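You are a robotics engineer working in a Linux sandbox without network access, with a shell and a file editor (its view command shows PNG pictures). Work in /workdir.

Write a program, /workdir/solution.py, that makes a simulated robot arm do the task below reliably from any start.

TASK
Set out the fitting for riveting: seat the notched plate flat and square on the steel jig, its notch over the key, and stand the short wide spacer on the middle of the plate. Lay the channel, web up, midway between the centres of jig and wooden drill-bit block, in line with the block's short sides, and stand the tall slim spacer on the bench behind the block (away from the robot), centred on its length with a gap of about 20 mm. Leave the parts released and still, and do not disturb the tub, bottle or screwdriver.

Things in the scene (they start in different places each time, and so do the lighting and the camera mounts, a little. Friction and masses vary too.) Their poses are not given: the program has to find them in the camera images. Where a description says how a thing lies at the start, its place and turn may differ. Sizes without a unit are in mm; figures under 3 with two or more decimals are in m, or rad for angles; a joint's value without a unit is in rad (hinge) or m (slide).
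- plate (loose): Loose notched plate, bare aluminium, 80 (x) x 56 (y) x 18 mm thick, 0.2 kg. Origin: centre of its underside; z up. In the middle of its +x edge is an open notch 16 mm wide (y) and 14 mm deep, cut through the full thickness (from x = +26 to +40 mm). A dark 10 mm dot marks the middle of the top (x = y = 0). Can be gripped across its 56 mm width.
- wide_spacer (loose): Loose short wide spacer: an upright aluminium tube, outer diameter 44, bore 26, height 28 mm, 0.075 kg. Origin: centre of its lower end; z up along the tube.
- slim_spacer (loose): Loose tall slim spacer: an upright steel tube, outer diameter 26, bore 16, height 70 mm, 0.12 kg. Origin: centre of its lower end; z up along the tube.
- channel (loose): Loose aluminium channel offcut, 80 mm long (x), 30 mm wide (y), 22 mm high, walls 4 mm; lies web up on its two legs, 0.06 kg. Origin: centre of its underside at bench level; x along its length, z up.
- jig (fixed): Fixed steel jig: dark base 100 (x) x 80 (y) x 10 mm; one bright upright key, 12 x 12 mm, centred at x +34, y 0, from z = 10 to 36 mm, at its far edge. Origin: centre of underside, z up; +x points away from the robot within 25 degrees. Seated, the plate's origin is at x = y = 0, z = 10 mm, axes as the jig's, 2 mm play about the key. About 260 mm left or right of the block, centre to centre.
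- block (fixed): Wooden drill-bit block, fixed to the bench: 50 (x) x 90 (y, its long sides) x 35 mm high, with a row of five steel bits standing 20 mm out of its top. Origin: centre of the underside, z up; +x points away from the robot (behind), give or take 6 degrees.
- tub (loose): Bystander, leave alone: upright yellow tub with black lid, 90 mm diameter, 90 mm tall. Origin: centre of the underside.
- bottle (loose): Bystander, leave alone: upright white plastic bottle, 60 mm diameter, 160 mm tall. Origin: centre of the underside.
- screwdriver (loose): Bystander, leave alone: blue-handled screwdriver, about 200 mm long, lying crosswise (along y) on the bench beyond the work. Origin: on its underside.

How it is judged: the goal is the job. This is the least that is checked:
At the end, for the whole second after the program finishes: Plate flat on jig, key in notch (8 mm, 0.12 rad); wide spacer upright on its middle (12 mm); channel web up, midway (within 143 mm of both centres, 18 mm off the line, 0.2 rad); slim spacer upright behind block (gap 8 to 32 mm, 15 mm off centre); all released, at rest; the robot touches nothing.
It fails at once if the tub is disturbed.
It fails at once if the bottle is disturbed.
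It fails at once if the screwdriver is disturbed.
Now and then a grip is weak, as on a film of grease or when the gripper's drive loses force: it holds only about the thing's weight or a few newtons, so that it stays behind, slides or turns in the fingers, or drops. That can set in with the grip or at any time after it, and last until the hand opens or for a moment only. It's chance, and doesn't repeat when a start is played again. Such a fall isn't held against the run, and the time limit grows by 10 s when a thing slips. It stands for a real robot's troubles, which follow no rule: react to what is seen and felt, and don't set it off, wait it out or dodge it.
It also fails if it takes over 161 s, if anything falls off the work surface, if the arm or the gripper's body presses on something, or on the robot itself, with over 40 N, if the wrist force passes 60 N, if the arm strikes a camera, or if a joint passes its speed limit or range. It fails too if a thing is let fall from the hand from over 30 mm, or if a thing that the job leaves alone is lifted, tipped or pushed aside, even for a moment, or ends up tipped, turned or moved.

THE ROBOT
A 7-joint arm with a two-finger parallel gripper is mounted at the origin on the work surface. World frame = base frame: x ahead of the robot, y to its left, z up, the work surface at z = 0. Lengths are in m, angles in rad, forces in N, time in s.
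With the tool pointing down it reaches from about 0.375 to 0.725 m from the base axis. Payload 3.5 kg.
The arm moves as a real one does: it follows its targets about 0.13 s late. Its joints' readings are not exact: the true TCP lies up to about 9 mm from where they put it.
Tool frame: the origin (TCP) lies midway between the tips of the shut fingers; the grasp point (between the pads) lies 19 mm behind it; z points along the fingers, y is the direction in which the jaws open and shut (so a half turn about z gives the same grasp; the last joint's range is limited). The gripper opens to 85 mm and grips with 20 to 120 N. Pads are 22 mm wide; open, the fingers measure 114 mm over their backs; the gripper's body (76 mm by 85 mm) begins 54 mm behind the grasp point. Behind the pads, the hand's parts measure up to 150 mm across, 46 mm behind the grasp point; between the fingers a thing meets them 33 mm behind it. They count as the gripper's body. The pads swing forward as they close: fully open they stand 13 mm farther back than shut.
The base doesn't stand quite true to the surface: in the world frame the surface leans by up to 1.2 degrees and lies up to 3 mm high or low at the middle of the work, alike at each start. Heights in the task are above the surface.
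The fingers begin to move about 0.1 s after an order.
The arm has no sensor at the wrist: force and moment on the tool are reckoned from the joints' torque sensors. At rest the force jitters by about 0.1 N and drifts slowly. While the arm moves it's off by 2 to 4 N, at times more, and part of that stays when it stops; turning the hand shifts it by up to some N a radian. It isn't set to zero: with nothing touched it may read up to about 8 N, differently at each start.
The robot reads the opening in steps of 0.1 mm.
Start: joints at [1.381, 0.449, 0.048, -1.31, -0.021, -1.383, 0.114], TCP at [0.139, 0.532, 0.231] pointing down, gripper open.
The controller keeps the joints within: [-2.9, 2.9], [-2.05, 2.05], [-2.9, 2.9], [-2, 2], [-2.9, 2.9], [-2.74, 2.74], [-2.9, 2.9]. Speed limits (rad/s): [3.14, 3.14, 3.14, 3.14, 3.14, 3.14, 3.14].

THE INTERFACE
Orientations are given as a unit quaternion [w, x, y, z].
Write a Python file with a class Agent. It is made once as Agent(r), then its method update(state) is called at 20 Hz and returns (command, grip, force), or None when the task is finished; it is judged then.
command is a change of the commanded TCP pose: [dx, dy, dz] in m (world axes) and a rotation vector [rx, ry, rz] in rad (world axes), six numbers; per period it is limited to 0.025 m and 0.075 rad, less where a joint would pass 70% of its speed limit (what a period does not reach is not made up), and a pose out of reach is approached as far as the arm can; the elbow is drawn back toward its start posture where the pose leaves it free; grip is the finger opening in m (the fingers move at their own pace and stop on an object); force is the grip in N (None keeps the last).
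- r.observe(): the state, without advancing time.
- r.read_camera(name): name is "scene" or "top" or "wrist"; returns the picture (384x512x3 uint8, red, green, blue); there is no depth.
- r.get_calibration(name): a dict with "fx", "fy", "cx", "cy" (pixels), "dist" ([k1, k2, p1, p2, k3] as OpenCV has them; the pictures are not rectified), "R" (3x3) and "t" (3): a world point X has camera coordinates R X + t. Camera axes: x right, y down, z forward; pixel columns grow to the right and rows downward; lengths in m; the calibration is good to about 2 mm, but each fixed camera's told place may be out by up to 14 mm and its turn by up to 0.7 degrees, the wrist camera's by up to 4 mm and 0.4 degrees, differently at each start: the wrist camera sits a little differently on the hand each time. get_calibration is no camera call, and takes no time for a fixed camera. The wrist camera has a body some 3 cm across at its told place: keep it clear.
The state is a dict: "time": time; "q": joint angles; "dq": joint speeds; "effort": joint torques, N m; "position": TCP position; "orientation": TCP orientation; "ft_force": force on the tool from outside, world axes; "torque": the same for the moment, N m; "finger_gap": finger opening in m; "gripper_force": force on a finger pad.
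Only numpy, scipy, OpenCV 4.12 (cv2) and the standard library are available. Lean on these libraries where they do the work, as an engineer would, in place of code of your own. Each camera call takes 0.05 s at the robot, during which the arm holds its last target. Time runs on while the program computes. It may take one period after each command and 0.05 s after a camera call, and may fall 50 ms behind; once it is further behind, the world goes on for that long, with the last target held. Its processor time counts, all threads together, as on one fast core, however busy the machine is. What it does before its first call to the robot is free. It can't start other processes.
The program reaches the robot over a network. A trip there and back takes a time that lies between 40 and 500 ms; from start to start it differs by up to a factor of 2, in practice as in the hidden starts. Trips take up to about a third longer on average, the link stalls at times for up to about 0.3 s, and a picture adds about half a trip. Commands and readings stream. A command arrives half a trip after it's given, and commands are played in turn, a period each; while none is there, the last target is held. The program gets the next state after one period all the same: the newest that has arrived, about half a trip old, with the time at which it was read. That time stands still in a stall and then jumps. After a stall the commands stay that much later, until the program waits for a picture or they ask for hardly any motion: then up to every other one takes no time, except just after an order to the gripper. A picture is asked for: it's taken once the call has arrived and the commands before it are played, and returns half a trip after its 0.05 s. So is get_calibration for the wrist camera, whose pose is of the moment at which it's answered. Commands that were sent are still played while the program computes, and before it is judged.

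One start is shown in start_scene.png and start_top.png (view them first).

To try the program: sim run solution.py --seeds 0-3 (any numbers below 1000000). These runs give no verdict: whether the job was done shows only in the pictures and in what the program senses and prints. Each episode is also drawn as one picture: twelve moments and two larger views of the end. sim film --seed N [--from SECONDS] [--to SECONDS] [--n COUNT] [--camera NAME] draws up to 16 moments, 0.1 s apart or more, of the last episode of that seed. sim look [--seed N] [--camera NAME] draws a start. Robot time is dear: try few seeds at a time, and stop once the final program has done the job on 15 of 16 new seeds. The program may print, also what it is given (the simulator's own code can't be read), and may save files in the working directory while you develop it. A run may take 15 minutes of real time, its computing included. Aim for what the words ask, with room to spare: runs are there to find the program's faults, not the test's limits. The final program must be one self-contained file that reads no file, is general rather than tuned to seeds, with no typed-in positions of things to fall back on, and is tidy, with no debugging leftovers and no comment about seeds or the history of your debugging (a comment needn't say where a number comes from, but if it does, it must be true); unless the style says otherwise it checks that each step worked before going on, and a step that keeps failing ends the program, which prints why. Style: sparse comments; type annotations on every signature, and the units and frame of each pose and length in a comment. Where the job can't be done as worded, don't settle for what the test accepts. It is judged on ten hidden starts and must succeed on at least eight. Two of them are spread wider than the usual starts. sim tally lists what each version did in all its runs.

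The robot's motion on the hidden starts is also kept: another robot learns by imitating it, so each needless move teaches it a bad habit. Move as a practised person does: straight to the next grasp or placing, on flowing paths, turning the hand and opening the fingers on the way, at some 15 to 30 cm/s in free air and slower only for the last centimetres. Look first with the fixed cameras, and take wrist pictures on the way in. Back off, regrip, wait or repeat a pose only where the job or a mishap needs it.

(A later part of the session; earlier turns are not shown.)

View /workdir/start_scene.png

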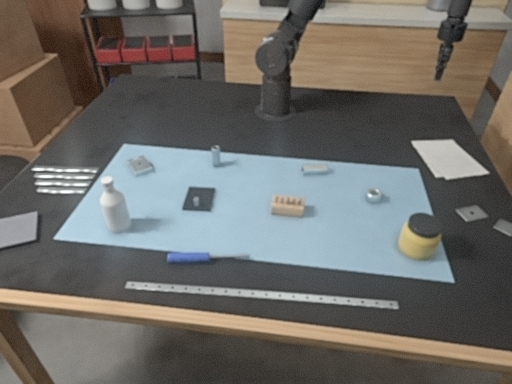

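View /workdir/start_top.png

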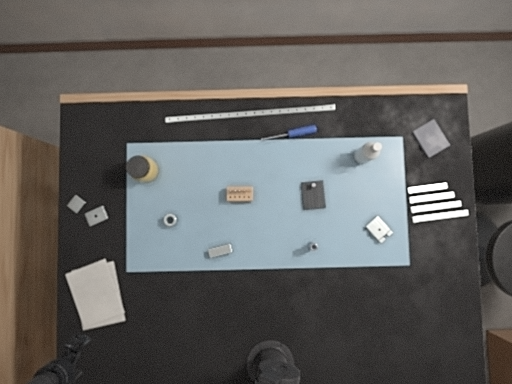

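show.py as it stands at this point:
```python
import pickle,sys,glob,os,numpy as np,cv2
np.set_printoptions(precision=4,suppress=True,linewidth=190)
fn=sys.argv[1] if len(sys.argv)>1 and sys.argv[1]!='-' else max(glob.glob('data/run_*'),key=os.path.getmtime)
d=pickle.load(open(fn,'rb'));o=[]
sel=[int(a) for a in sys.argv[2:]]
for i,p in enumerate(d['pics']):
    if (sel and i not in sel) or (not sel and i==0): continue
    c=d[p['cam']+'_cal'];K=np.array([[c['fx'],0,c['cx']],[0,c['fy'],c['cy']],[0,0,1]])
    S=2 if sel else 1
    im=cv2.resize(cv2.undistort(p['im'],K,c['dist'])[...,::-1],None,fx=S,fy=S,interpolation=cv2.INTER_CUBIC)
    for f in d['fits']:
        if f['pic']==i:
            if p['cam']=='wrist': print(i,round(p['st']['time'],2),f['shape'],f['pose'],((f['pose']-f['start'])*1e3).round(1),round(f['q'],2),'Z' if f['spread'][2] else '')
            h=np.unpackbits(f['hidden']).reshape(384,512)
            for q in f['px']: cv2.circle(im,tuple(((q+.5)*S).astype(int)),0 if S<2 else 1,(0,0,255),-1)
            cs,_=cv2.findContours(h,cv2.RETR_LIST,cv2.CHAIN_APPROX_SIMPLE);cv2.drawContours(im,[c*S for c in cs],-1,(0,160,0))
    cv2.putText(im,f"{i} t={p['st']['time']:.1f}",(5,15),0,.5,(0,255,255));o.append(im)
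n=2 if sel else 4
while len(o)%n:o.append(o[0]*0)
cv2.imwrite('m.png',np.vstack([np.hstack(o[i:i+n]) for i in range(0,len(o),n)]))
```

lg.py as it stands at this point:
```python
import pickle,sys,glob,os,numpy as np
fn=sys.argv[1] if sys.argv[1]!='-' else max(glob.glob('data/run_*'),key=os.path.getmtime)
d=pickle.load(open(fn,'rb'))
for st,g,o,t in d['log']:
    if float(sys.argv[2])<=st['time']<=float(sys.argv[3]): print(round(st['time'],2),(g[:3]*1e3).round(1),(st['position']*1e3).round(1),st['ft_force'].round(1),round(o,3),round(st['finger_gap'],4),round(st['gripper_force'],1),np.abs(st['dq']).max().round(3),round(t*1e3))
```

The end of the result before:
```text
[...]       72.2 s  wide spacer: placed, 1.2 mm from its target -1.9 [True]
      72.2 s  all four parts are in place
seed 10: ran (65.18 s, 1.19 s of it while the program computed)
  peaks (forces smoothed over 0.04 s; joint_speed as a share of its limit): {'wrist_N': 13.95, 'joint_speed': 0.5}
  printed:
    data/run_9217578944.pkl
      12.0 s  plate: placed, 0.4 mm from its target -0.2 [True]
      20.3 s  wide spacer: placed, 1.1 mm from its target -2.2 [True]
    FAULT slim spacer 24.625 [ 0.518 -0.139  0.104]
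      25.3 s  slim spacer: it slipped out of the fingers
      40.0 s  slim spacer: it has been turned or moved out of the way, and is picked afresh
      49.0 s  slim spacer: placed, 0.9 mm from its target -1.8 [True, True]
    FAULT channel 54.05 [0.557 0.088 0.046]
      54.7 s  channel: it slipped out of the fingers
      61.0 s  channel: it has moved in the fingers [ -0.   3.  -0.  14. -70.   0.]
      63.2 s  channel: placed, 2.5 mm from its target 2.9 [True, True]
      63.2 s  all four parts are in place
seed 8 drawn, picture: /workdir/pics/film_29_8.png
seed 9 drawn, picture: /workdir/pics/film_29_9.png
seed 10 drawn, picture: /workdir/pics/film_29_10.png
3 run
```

```bash
cd /workdir; python3 show.py data/run_9217578929.pkl | tail -32; python3 show.py data/run_9217578929.pkl 9 10 13 14 15 16 17 18 >/dev/null; python3 -c "
import cv2;cv2.imwrite('m2.png',cv2.resize(cv2.imread('m.png'),None,fx=.6,fy=.6))"; python3 lg.py data/run_9217578929.pkl 49 54.5 | awk 'NR%3==0'; python3 show.py data/run_9217579241.pkl | head -40
```

View /workdir/m2.png

View /workdir/m.png

```text
10 33.72 (0.1, 0.08, 0.036) [ 0.7008 -0.0715 -0.0025 -0.0086  0.      0.    ] [ 0.4 -2.7  0.   1.7  0.   0. ] 0.88 
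10 33.72 (0.05, 0.09, 0.055) [ 0.6789  0.1884 -0.0032  0.0624  0.      0.    ] [  1.2   0.3   0.  -24.4   0.    0. ] 0.55 
11 36.34 (0.08, 0.03, 0.022) [ 0.6902  0.0579 -0.0031  0.0638  0.      0.    ] [-0.8  0.4  0.   1.4  0.   0. ] 1.0 
12 38.57 (0.026, 0.026, 0.07) [ 0.5497  0.2986 -0.0029 -0.1     0.      0.    ] [-0.2 -0.1  0.   0.   0.   0. ] 0.94 
13 42.85 (0.026, 0.026, 0.07) [0.6897 0.2143 0.0318 0.     0.     0.    ] [ 0.  -0.3  0.   0.   0.   0. ] 0.41 
13 42.85 (0.07, 0.026, 0.026) [ 0.6365  0.1453 -0.003   1.746   0.      0.    ] [ 0.6  1.7  0.  38.9  0.   0. ] 0.5 
13 42.85 (0.026, 0.026, 0.07) [0.6901 0.2146 0.0318 0.     0.     0.    ] [-0.7 -0.4  0.   0.   0.   0. ] 0.41 
13 42.85 (0.07, 0.026, 0.026) [ 0.6365  0.1453 -0.003   1.7458  0.      0.    ] [ 0.4  1.4  0.  38.7  0.   0. ] 0.5 
16 48.57 (0.08, 0.03, 0.022) [ 0.6895  0.0589 -0.0031  0.066   0.      0.    ] [0.7 0.4 0.  2.2 0.  0. ] 1.0 
16 48.57 (0.026, 0.026, 0.07) [0.6913 0.1576 0.0318 0.     0.     0.    ] [-0.4  0.1  0.   0.   0.   0. ] 0.36 
16 48.57 (0.07, 0.026, 0.026) [ 0.6374  0.1447 -0.003   1.7269  0.      0.    ] [ 1.1 -0.2  0.  19.8  0.   0. ] 0.66 
17 50.33 (0.07, 0.026, 0.026) [ 0.6377  0.1445 -0.003   1.7483  0.      0.    ] [ 0.2 -0.2  0.  21.3  0.   0. ] 0.59 
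18 56.7 (0.08, 0.03, 0.022) [ 0.691   0.0581 -0.0031  0.0626  0.      0.    ] [-0.2  0.4  0.  -3.4  0.   0. ] 1.0 
18 56.7 (0.026, 0.026, 0.07) [ 0.6882  0.145  -0.0033  0.      0.      0.    ] [ 0.9 -0.6  0.   0.   0.   0. ] 0.42 
18 56.7 (0.07, 0.026, 0.026) [ 0.6374  0.144  -0.003   1.7332  0.      0.    ] [-0.5  0.7  0.  26.1  0.   0. ] 0.57 
19 57.97 (0.07, 0.026, 0.026) [ 0.6383  0.1453 -0.003   1.7879  0.      0.    ] [-0.3 -0.6  0.   4.7  0.   0. ] 0.64 
20 64.13 (0.08, 0.03, 0.022) [ 0.6909  0.0583 -0.0031  0.0632  0.      0.    ] [-0.1  0.2  0.   0.7  0.   0. ] 1.0 
20 64.13 (0.026, 0.026, 0.07) [ 0.6885  0.1455 -0.0033  0.      0.      0.    ] [ 1.4 -0.2  0.   0.   0.   0. ] 0.41 
20 64.13 (0.07, 0.026, 0.026) [ 0.6376  0.1442 -0.003   1.7205  0.      0.    ] [ 0.1  0.4  0.  13.4  0.   0. ] 0.55 
21 65.38 (0.07, 0.026, 0.026) [ 0.6374  0.1442 -0.003   1.7392  0.      0.    ] [ -0.2  -0.    0.  -31.3   0.    0. ] 0.55 
22 71.65 (0.08, 0.03, 0.022) [ 0.691   0.0582 -0.0031  0.0626  0.      0.    ] [ 0.1 -0.1  0.  -0.7  0.   0. ] 1.0 
22 71.65 (0.026, 0.026, 0.07) [ 0.6877  0.1448 -0.0033  0.      0.      0.    ] [ 0.8 -0.8  0.   0.   0.   0. ] 0.42 
22 71.65 (0.07, 0.026, 0.026) [ 0.6377  0.144  -0.003   1.7367  0.      0.    ] [  0.3  -0.2   0.  -30.5   0.    0. ] 0.59 
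23 72.89 (0.07, 0.026, 0.026) [ 0.6375  0.145  -0.003   1.734   0.      0.    ] [ 0.1 -0.6  0.  -2.7  0.   0. ] 0.55 
24 79.22 (0.08, 0.03, 0.022) [ 0.6912  0.0583 -0.0031  0.0626  0.      0.    ] [0.2 0.1 0.  0.  0.  0. ] 1.0 
24 79.22 (0.026, 0.026, 0.07) [ 0.688   0.1451 -0.0033  0.      0.      0.    ] [ 0.9 -1.   0.   0.   0.   0. ] 0.36 
24 79.22 (0.07, 0.026, 0.026) [ 0.6378  0.1439 -0.003   1.7484  0.      0.    ] [ 0.   0.1  0.  41.2  0.   0. ] 0.62 
25 80.57 (0.07, 0.026, 0.026) [ 0.6374  0.1448 -0.003   1.7387  0.      0.    ] [-0.1 -0.7  0.  -9.7  0.   0. ] 0.6 
26 86.83 (0.08, 0.03, 0.022) [ 0.6911  0.0581 -0.0031  0.0631  0.      0.    ] [-0.2 -0.1  0.   0.5  0.   0. ] 1.0 
26 86.83 (0.026, 0.026, 0.07) [ 0.6881  0.1451 -0.0033  0.      0.      0.    ] [ 1.1 -0.2  0.   0.   0.   0. ] 0.34 
26 86.83 (0.07, 0.026, 0.026) [ 0.6385  0.1444 -0.003   1.7665  0.      0.    ] [-0.  -0.5  0.  -0.6  0.   0. ] 0.6 
27 88.09 (0.07, 0.026, 0.026) [ 0.6364  0.1449 -0.003   1.7569  0.      0.    ] [-0.3 -0.8  0.  -9.7  0.   0. ] 0.47 
49.14 [635.1 141.5 123.9] [633.  142.6 124.9] [-0.5  7.5  2.3] 0.052 0.0851 0.0 0.884 0
49.28 [636.3 140.4 110.6] [634.2 140.6 124.8] [0.7 6.4 2.3] 0.052 0.0851 0.0 1.173 0
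49.44 [637.5 139.4  89.2] [635.4 138.3 123. ] [0.9 7.2 1.6] 0.052 0.0647 0.0 1.243 0
49.59 [638.3 138.8  81.2] [636.2 137.  112.1] [1.6 7.1 4.1] 0.052 0.052 0.0 1.178 0
49.74 [638.4 138.7  81. ] [637.6 136.4  92.9] [4.1 7.9 1.6] 0.052 0.052 0.0 1.105 0
49.89 [638.4 138.7  81. ] [638.2 135.7  83.1] [1.4 8.2 1. ] 0.052 0.052 0.0 0.455 0
50.04 [637.7 138.3  79.2] [638.5 135.8  81.5] [3.5 7.2 2.9] 0.052 0.052 0.0 0.081 26
50.48 [637.7 138.3  79.2] [638.  138.4  80. ] [2.7 6.8 3. ] 0.052 0.052 0.0 0.006 0
50.62 [637.9 138.3  79.2] [637.9 139.4  80.4] [4.6 6.7 2.2] 0.052 0.052 0.0 0.091 0
50.77 [638.  138.4  79.2] [637.7 141.1  80.5] [2.6 8.8 2.1] 0.052 0.052 0.0 0.362 0
50.92 [638.1 138.4  78.9] [638.4 139.7  80.5] [1.1 6.3 2.6] 0.052 0.052 0.0 0.519 0
51.08 [638.3 138.4  75.8] [638.6 138.7  80.3] [4.2 6.5 1.6] 0.052 0.052 0.0 0.538 0
51.23 [638.4 138.4  69.9] [638.3 137.9  81.6] [4.5 6.7 3.1] 0.052 0.052 0.0 0.529 0
51.37 [638.6 138.5  63.8] [640.3 136.4  79. ] [2.1 6.8 4.4] 0.052 0.052 0.0 0.503 0
51.52 [638.7 138.5  59.4] [640.6 134.   72.6] [3.9 7.5 2.4] 0.052 0.052 0.0 0.465 0
51.67 [638.7 138.5  58.5] [640.7 132.1  65.8] [1.9 6.3 6.1] 0.052 0.052 0.0 0.43 0
51.82 [638.7 138.5  58.5] [640.6 131.8  60.8] [3.5 5.8 3.9] 0.052 0.052 0.0 0.321 0
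51.98 [638.7 138.5  58.5] [640.2 133.7  59.6] [3.8 5.9 3. ] 0.052 0.052 0.0 0.111 0
52.12 [638.7 138.5  58.5] [639.8 137.1  60.3] [4.3 4.7 4.1] 0.052 0.052 0.0 0.046 0
52.27 [638.7 138.5  58.5] [639.8 138.8  60.7] [3.  4.2 3.3] 0.052 0.052 0.0 0.033 0
52.42 [639.4 138.7  59.9] [639.9 138.6  60.8] [2.6 5.2 3.7] 0.052 0.052 0.0 0.027 0
52.57 [638.8 138.5  55.8] [639.9 138.4  60.9] [3.1 5.6 5. ] 0.052 0.052 0.0 0.028 0
52.72 [638.7 138.5  50.1] [639.3 138.4  59.8] [2.8 5.2 5.4] 0.052 0.052 0.0 0.029 0
52.88 [638.7 138.5  44.3] [638.5 138.3  55.7] [3.6 5.4 4.9] 0.052 0.052 0.0 0.045 0
53.02 [638.7 138.5  38.5] [638.3 138.2  50.1] [4.4 4.  5.6] 0.052 0.052 0.0 0.05 0
53.17 [638.7 138.5  32.7] [638.3 138.2  44.2] [5.4 6.  4. ] 0.052 0.052 0.0 0.054 0
53.33 [638.7 138.5  26.9] [638.3 138.2  38.5] [3.6 5.6 3.9] 0.052 0.052 0.0 0.054 0
53.48 [638.7 138.5  21.1] [638.3 138.2  32.7] [3.6 4.7 3.6] 0.052 0.052 0.0 0.055 0
53.62 [638.7 138.5  29.5] [638.2 138.9  29.2] [ 2.1 -1.6 19.7] 0.052 0.052 7.7 0.071 0
53.77 [638.7 138.5  29.5] [638.5 139.1  28.1] [-2.9 -7.3 45.7] 0.0 0.052 18.2 0.036 1
53.92 [638.7 138.5  29.5] [638.6 138.8  29.1] [-3.8  0.  21.5] 0.0 0.052 7.6 0.056 0
54.08 [638.7 138.5  29.5] [642.8 137.3  30. ] [10.3 -3.4 20. ] 0.0 0.0313 6.8 0.102 0
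54.23 [638.7 138.5  29.5] [637.9 136.   28.2] [3.  0.4 8.3] 0.046 0.0088 1.5 0.156 0
54.38 [638.7 138.5  29.5] [637.5 136.5  28.6] [ 3.3 -1.5 16.2] 0.046 0.0001 6.5 0.014 0
1 3.58 (0.08, 0.03, 0.022) [ 0.5407  0.2832 -0.0037  1.9136  0.      0.    ] [  0.9  -0.6  -3.7 -45.5   0.    0. ] 1.0 Z
1 3.58 (0.08, 0.03, 0.022) [ 0.5407  0.2832 -0.0037  1.9139  0.      0.    ] [0.  0.  0.  0.3 0.  0. ] 1.0 
2 8.05 (0.08, 0.03, 0.022) [ 0.6059  0.1081 -0.0037  0.8785  0.      0.    ] [ 0.4  0.1  0.  16.7  0.   0. ] 0.91 
2 8.05 (0.08, 0.03, 0.022) [ 0.6044  0.1063 -0.0037  0.8745  0.      0.    ] [ 0.8 -0.4  0.  29.1  0.   0. ] 0.49 
2 8.05 (0.08, 0.022, 0.03) [ 0.6059  0.109  -0.0037  0.8925  0.      0.    ] [ -1.6   1.    0.  -29.2   0.    0. ] 0.54 
2 8.05 (0.022, 0.03, 0.08) [ 0.6376  0.1193 -0.0037  2.4395  0.      0.    ] [-0.6  0.4  0.   7.3  0.   0. ] 0.4 
3 9.9 (0.026, 0.026, 0.07) [ 0.5078 -0.0235 -0.0037  0.      0.      0.    ] [-0.2 -0.4  0.   0.   0.   0. ] 1.0 
4 13.72 (0.026, 0.026, 0.07) [ 0.7065 -0.069  -0.0037  0.      0.      0.    ] [3.9 0.7 0.  0.  0.  0. ] 0.28 
4 13.72 (0.07, 0.026, 0.026) [ 0.6375 -0.1441 -0.0037  1.661   0.      0.    ] [ -0.4   0.5   0.  -46.2   0.    0. ] 0.62 
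5 15.96 (0.07, 0.026, 0.026) [ 0.6363 -0.1416 -0.0037  1.7619  0.      0.    ] [ 2.   1.1  0.  50.9  0.   0. ] 0.74 
7 22.34 (0.026, 0.026, 0.07) [ 0.6864 -0.1406 -0.0037  0.      0.      0.    ] [3.4 0.5 0.  0.  0.  0. ] 0.27 
7 22.34 (0.07, 0.026, 0.026) [ 0.638  -0.14   -0.0037  1.7659  0.      0.    ] [ 0.8  0.3  0.  -1.2  0.   0. ] 0.71 
8 23.47 (0.07, 0.026, 0.026) [ 0.6378 -0.1398 -0.0037  1.7639  0.      0.    ] [ 1.3  0.5  0.  -2.   0.   0. ] 0.72 
9 36.2 (0.026, 0.026, 0.07) [ 0.5566 -0.0562 -0.0037  0.      0.      0.    ] [ 0.5 -0.7  0.   0.   0.   0. ] 1.0 
9 36.2 (0.07, 0.026, 0.026) [ 0.5694 -0.0511 -0.0037  2.3881  0.      0.    ] [ -0.1   0.6   0.  108.2   0.    0. ] 0.21 
10 39.93 (0.026, 0.026, 0.07) [ 0.6545 -0.1038  0.0706 -0.1776 -0.0007  0.0027] [ 0.6 -1.1  0.   0.   0.   0. ] 0.83 
10 39.93 (0.05, 0.09, 0.055) [ 0.6932 -0.0986 -0.0037  0.0629  0.      0.    ] [ 0.2 -0.   0.  16.4  0.   0. ] 0.98 
10 39.93 (0.2, 0.025, 0.025) [ 0.8085 -0.0346 -0.0037  1.4273  0.      0.    ] [ 1.2  1.   0.  -3.9  0.   0. ] 0.66 
11 43.27 (0.026, 0.026, 0.07) [ 0.7507 -0.0968 -0.0046 -0.1621  0.      0.    ] [0.  0.1 0.  0.  0.  0. ] 0.86 
12 45.4 (0.08, 0.03, 0.022) [ 0.6065  0.1058 -0.0037  0.8229  0.      0.    ] [ 0.5 -0.1  0.  -5.6  0.   0. ] 0.81 
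13 48.33 (0.08, 0.03, 0.022) [ 0.6623  0.0265  0.0439  0.068  -0.002   0.0002] [0.4 0.6 0.  5.2 0.  0. ] 0.59 
13 48.33 (0.08, 0.03, 0.022) [ 0.6725  0.0275  0.0495  0.0916 -0.2436  0.0002] [  2.5   1.5   5.3  28.8 -41.6   0. ] 0.76 Z
13 48.33 (0.1, 0.08, 0.036) [ 0.6723  0.1569 -0.0042  0.3103  0.      0.    ] [0.6 0.  0.  6.  0.  0. ] 0.8 
13 48.33 (0.05, 0.09, 0.055) [ 0.6896 -0.0998 -0.0037 -0.0071  0.      0.    ] [ -1.8  -0.6   0.  -70.1   0.    0. ] 0.69 
14 50.56 (0.08, 0.03, 0.022) [ 0.6786  0.0285 -0.0044 -0.0514  0.      0.    ] [-2.4 -0.1  0.   5.7  0.   0. ] 0.98 
15 53.89 (0.08, 0.056, 0.018) [ 0.4566  0.0513 -0.0029  3.3888  0.      0.    ] [-1.  -1.1  1.3 15.5  0.   0. ] 1.0 Z
15 53.89 (0.08, 0.056, 0.018) [ 0.4568  0.0514 -0.0034  3.3885  0.      0.    ] [ 0.1  0.1  0.  -0.3  0.   0. ] 0.98 
16 59.17 (0.08, 0.056, 0.018) [0.6515 0.1479 0.0474 0.3124 0.001  0.0007] [-0.2 -0.3  0.   3.3  0.   0. ] 0.9 
16 59.17 (0.1, 0.08, 0.036) [ 0.6729  0.1565 -0.003   0.3139  0.      0.    ] [ 0.6 -0.4  1.2  3.6  0.   0. ] 0.84 Z
16 59.17 (0.1, 0.08, 0.036) [ 0.6729  0.1565 -0.004   0.3119  0.      0.    ] [-0. -0.  0. -2.  0.  0.] 0.87 
17 62.77 (0.08, 0.056, 0.018) [0.6735 0.1565 0.006  0.3184 0.     0.    ] [ 0.  -0.2  0.   6.5  0.   0. ] 0.94 
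18 65.53 (0.044, 0.044, 0.028) [ 0.5897 -0.2694 -0.0039  0.1     0.      0.    ] [-0.5 -0.3  0.   0.   0.   0. ] 0.98 
19 69.57 (0.044, 0.044, 0.028) [ 0.6444  0.145   0.0594  0.3178 -0.0011 -0.0002] [-0.2 -0.5  0.   0.   0.   0. ] 0.87 
19 69.57 (0.08, 0.056, 0.018) [0.6739 0.1567 0.006  0.3113 0.     0.    ] [ 0.3  0.1  0.  -7.1  0.   0. ] 1.0 
20 72.22 (0.044, 0.044, 0.028) [0.6749 0.1571 0.024  0.3113 0.     0.    ] [-0.   0.1  0.   0.   0.   0. ] 0.86
```

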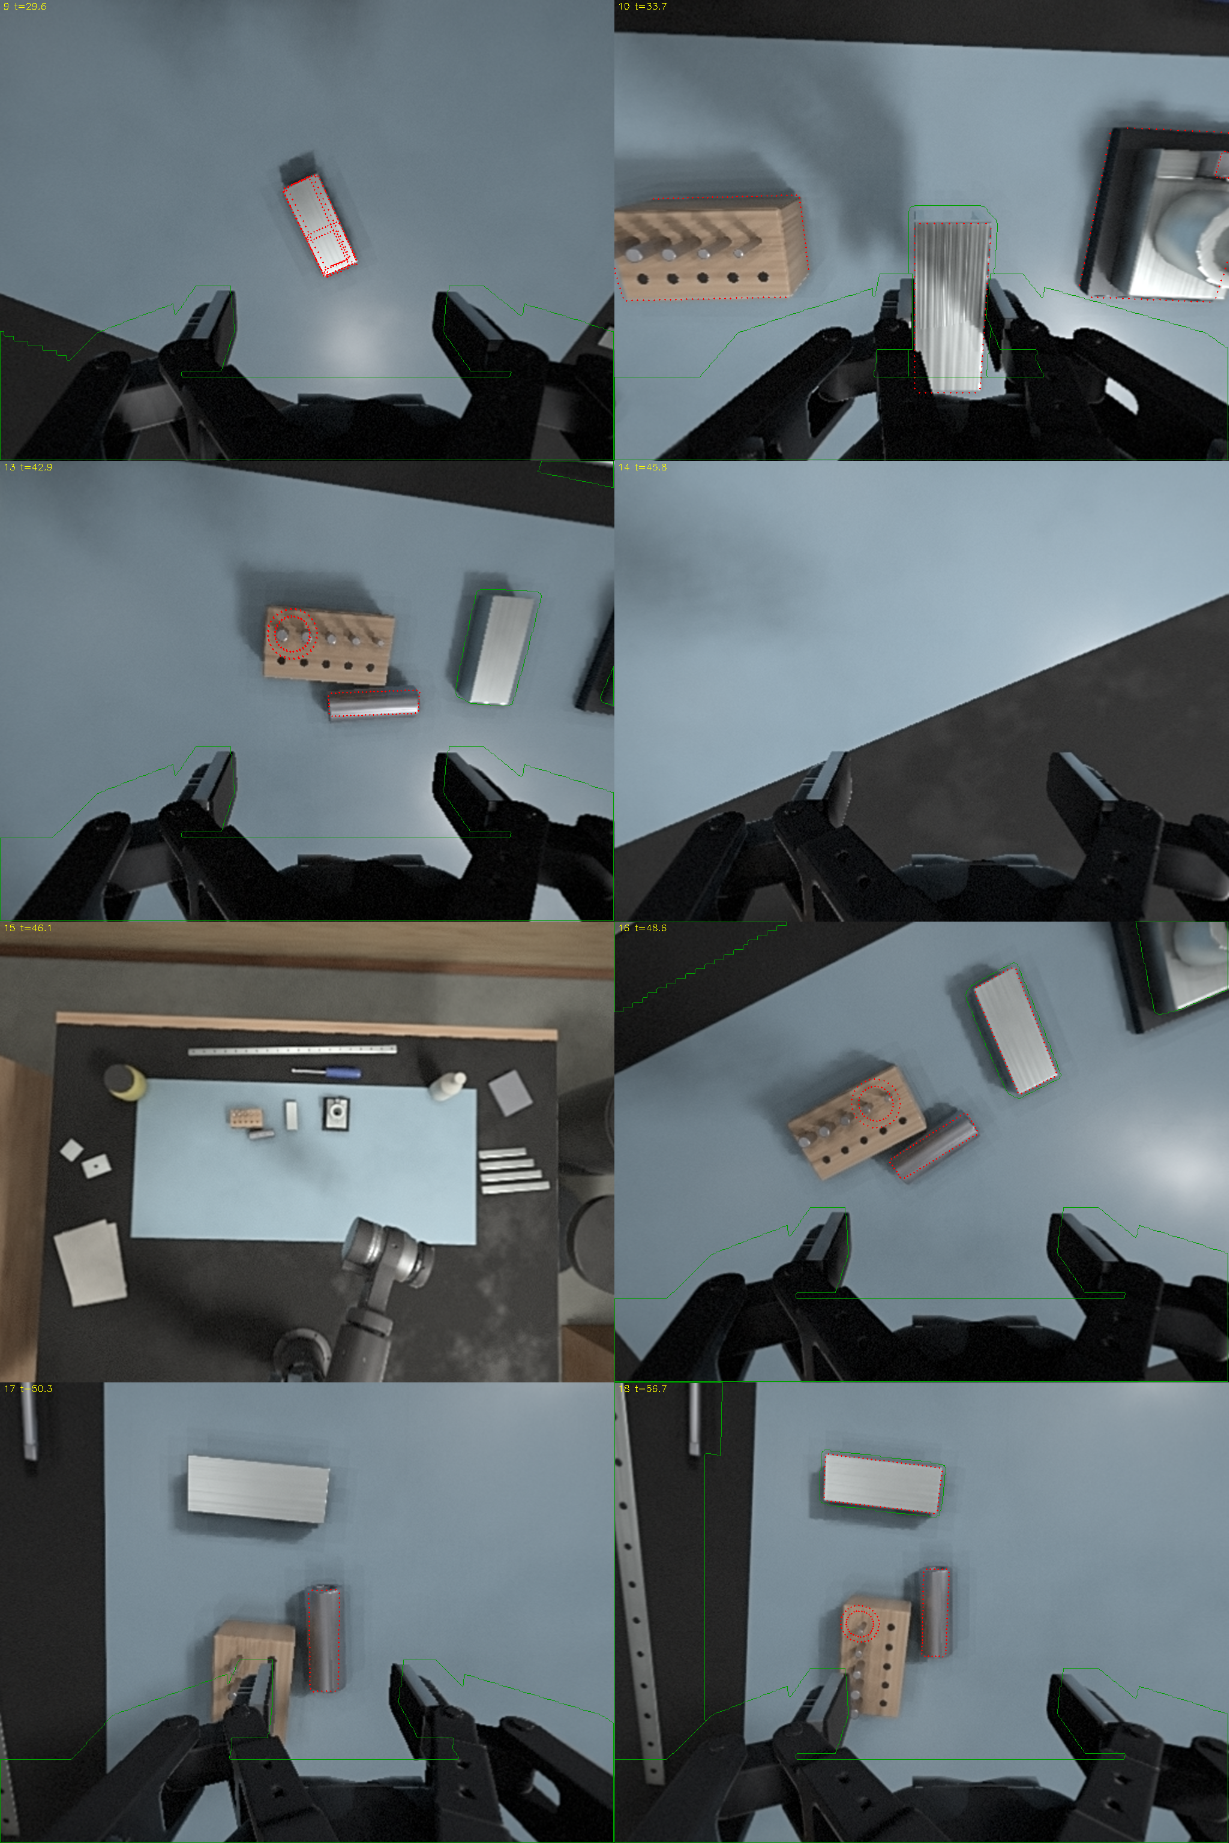

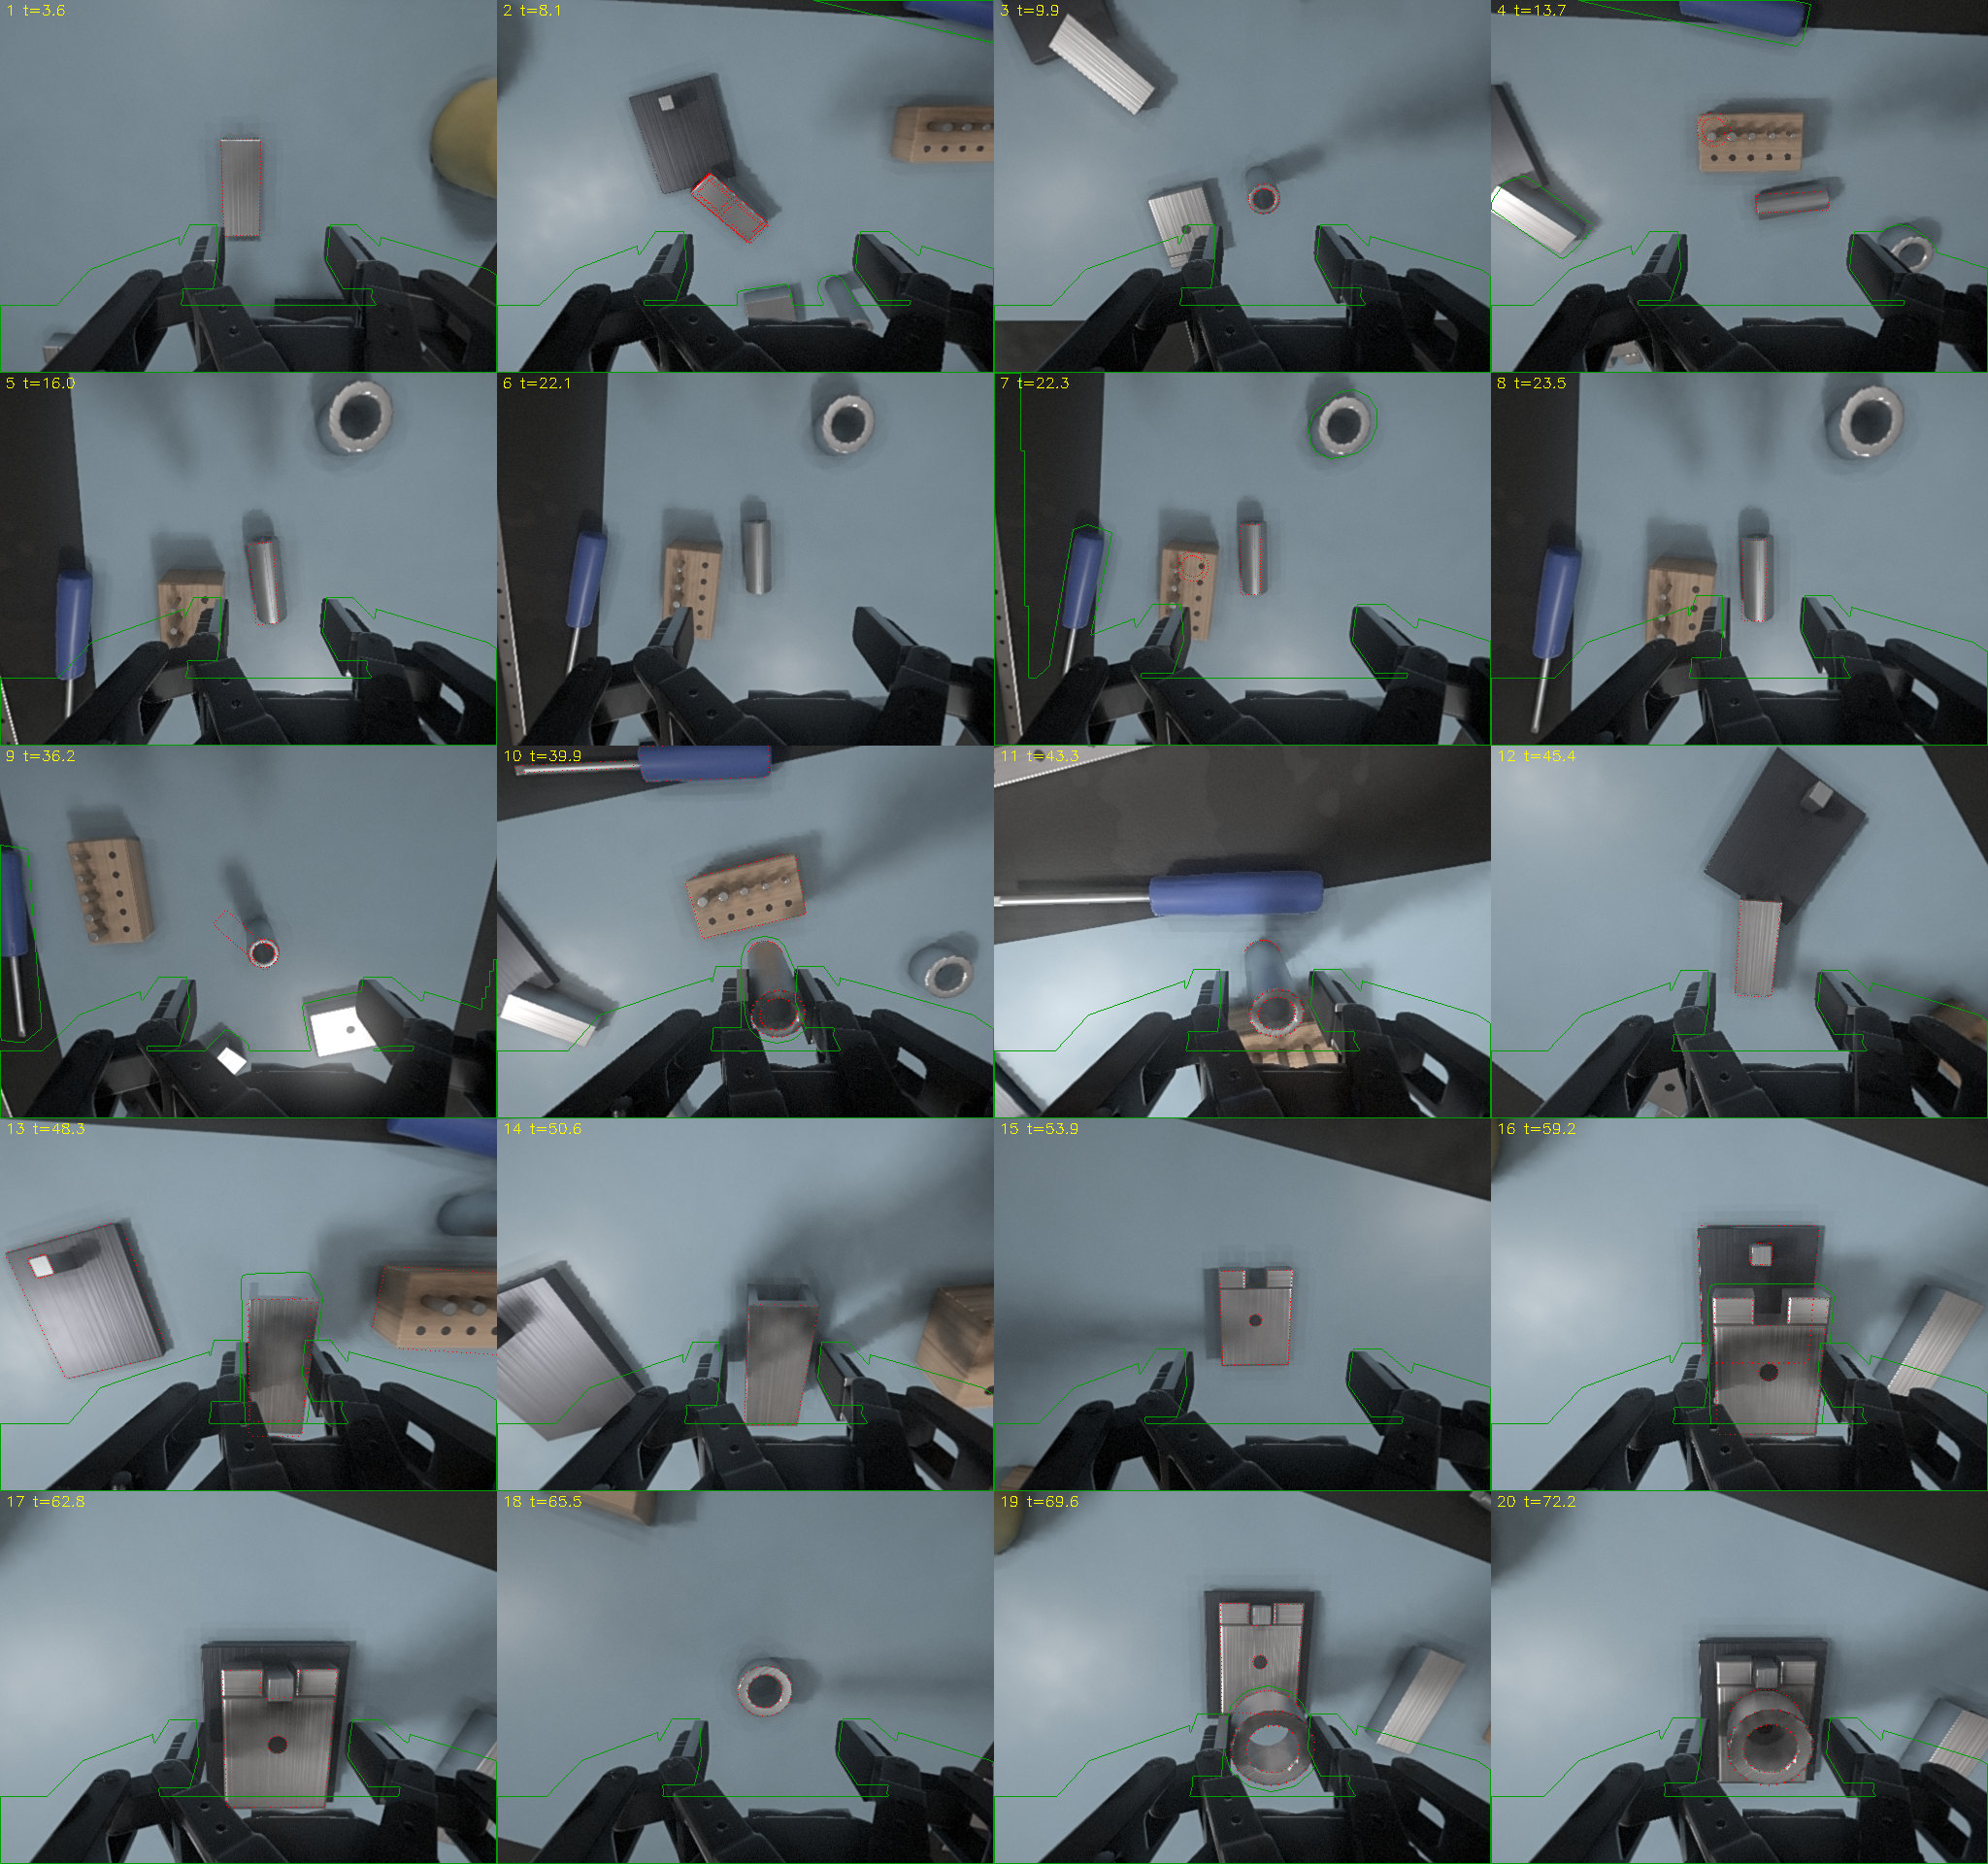

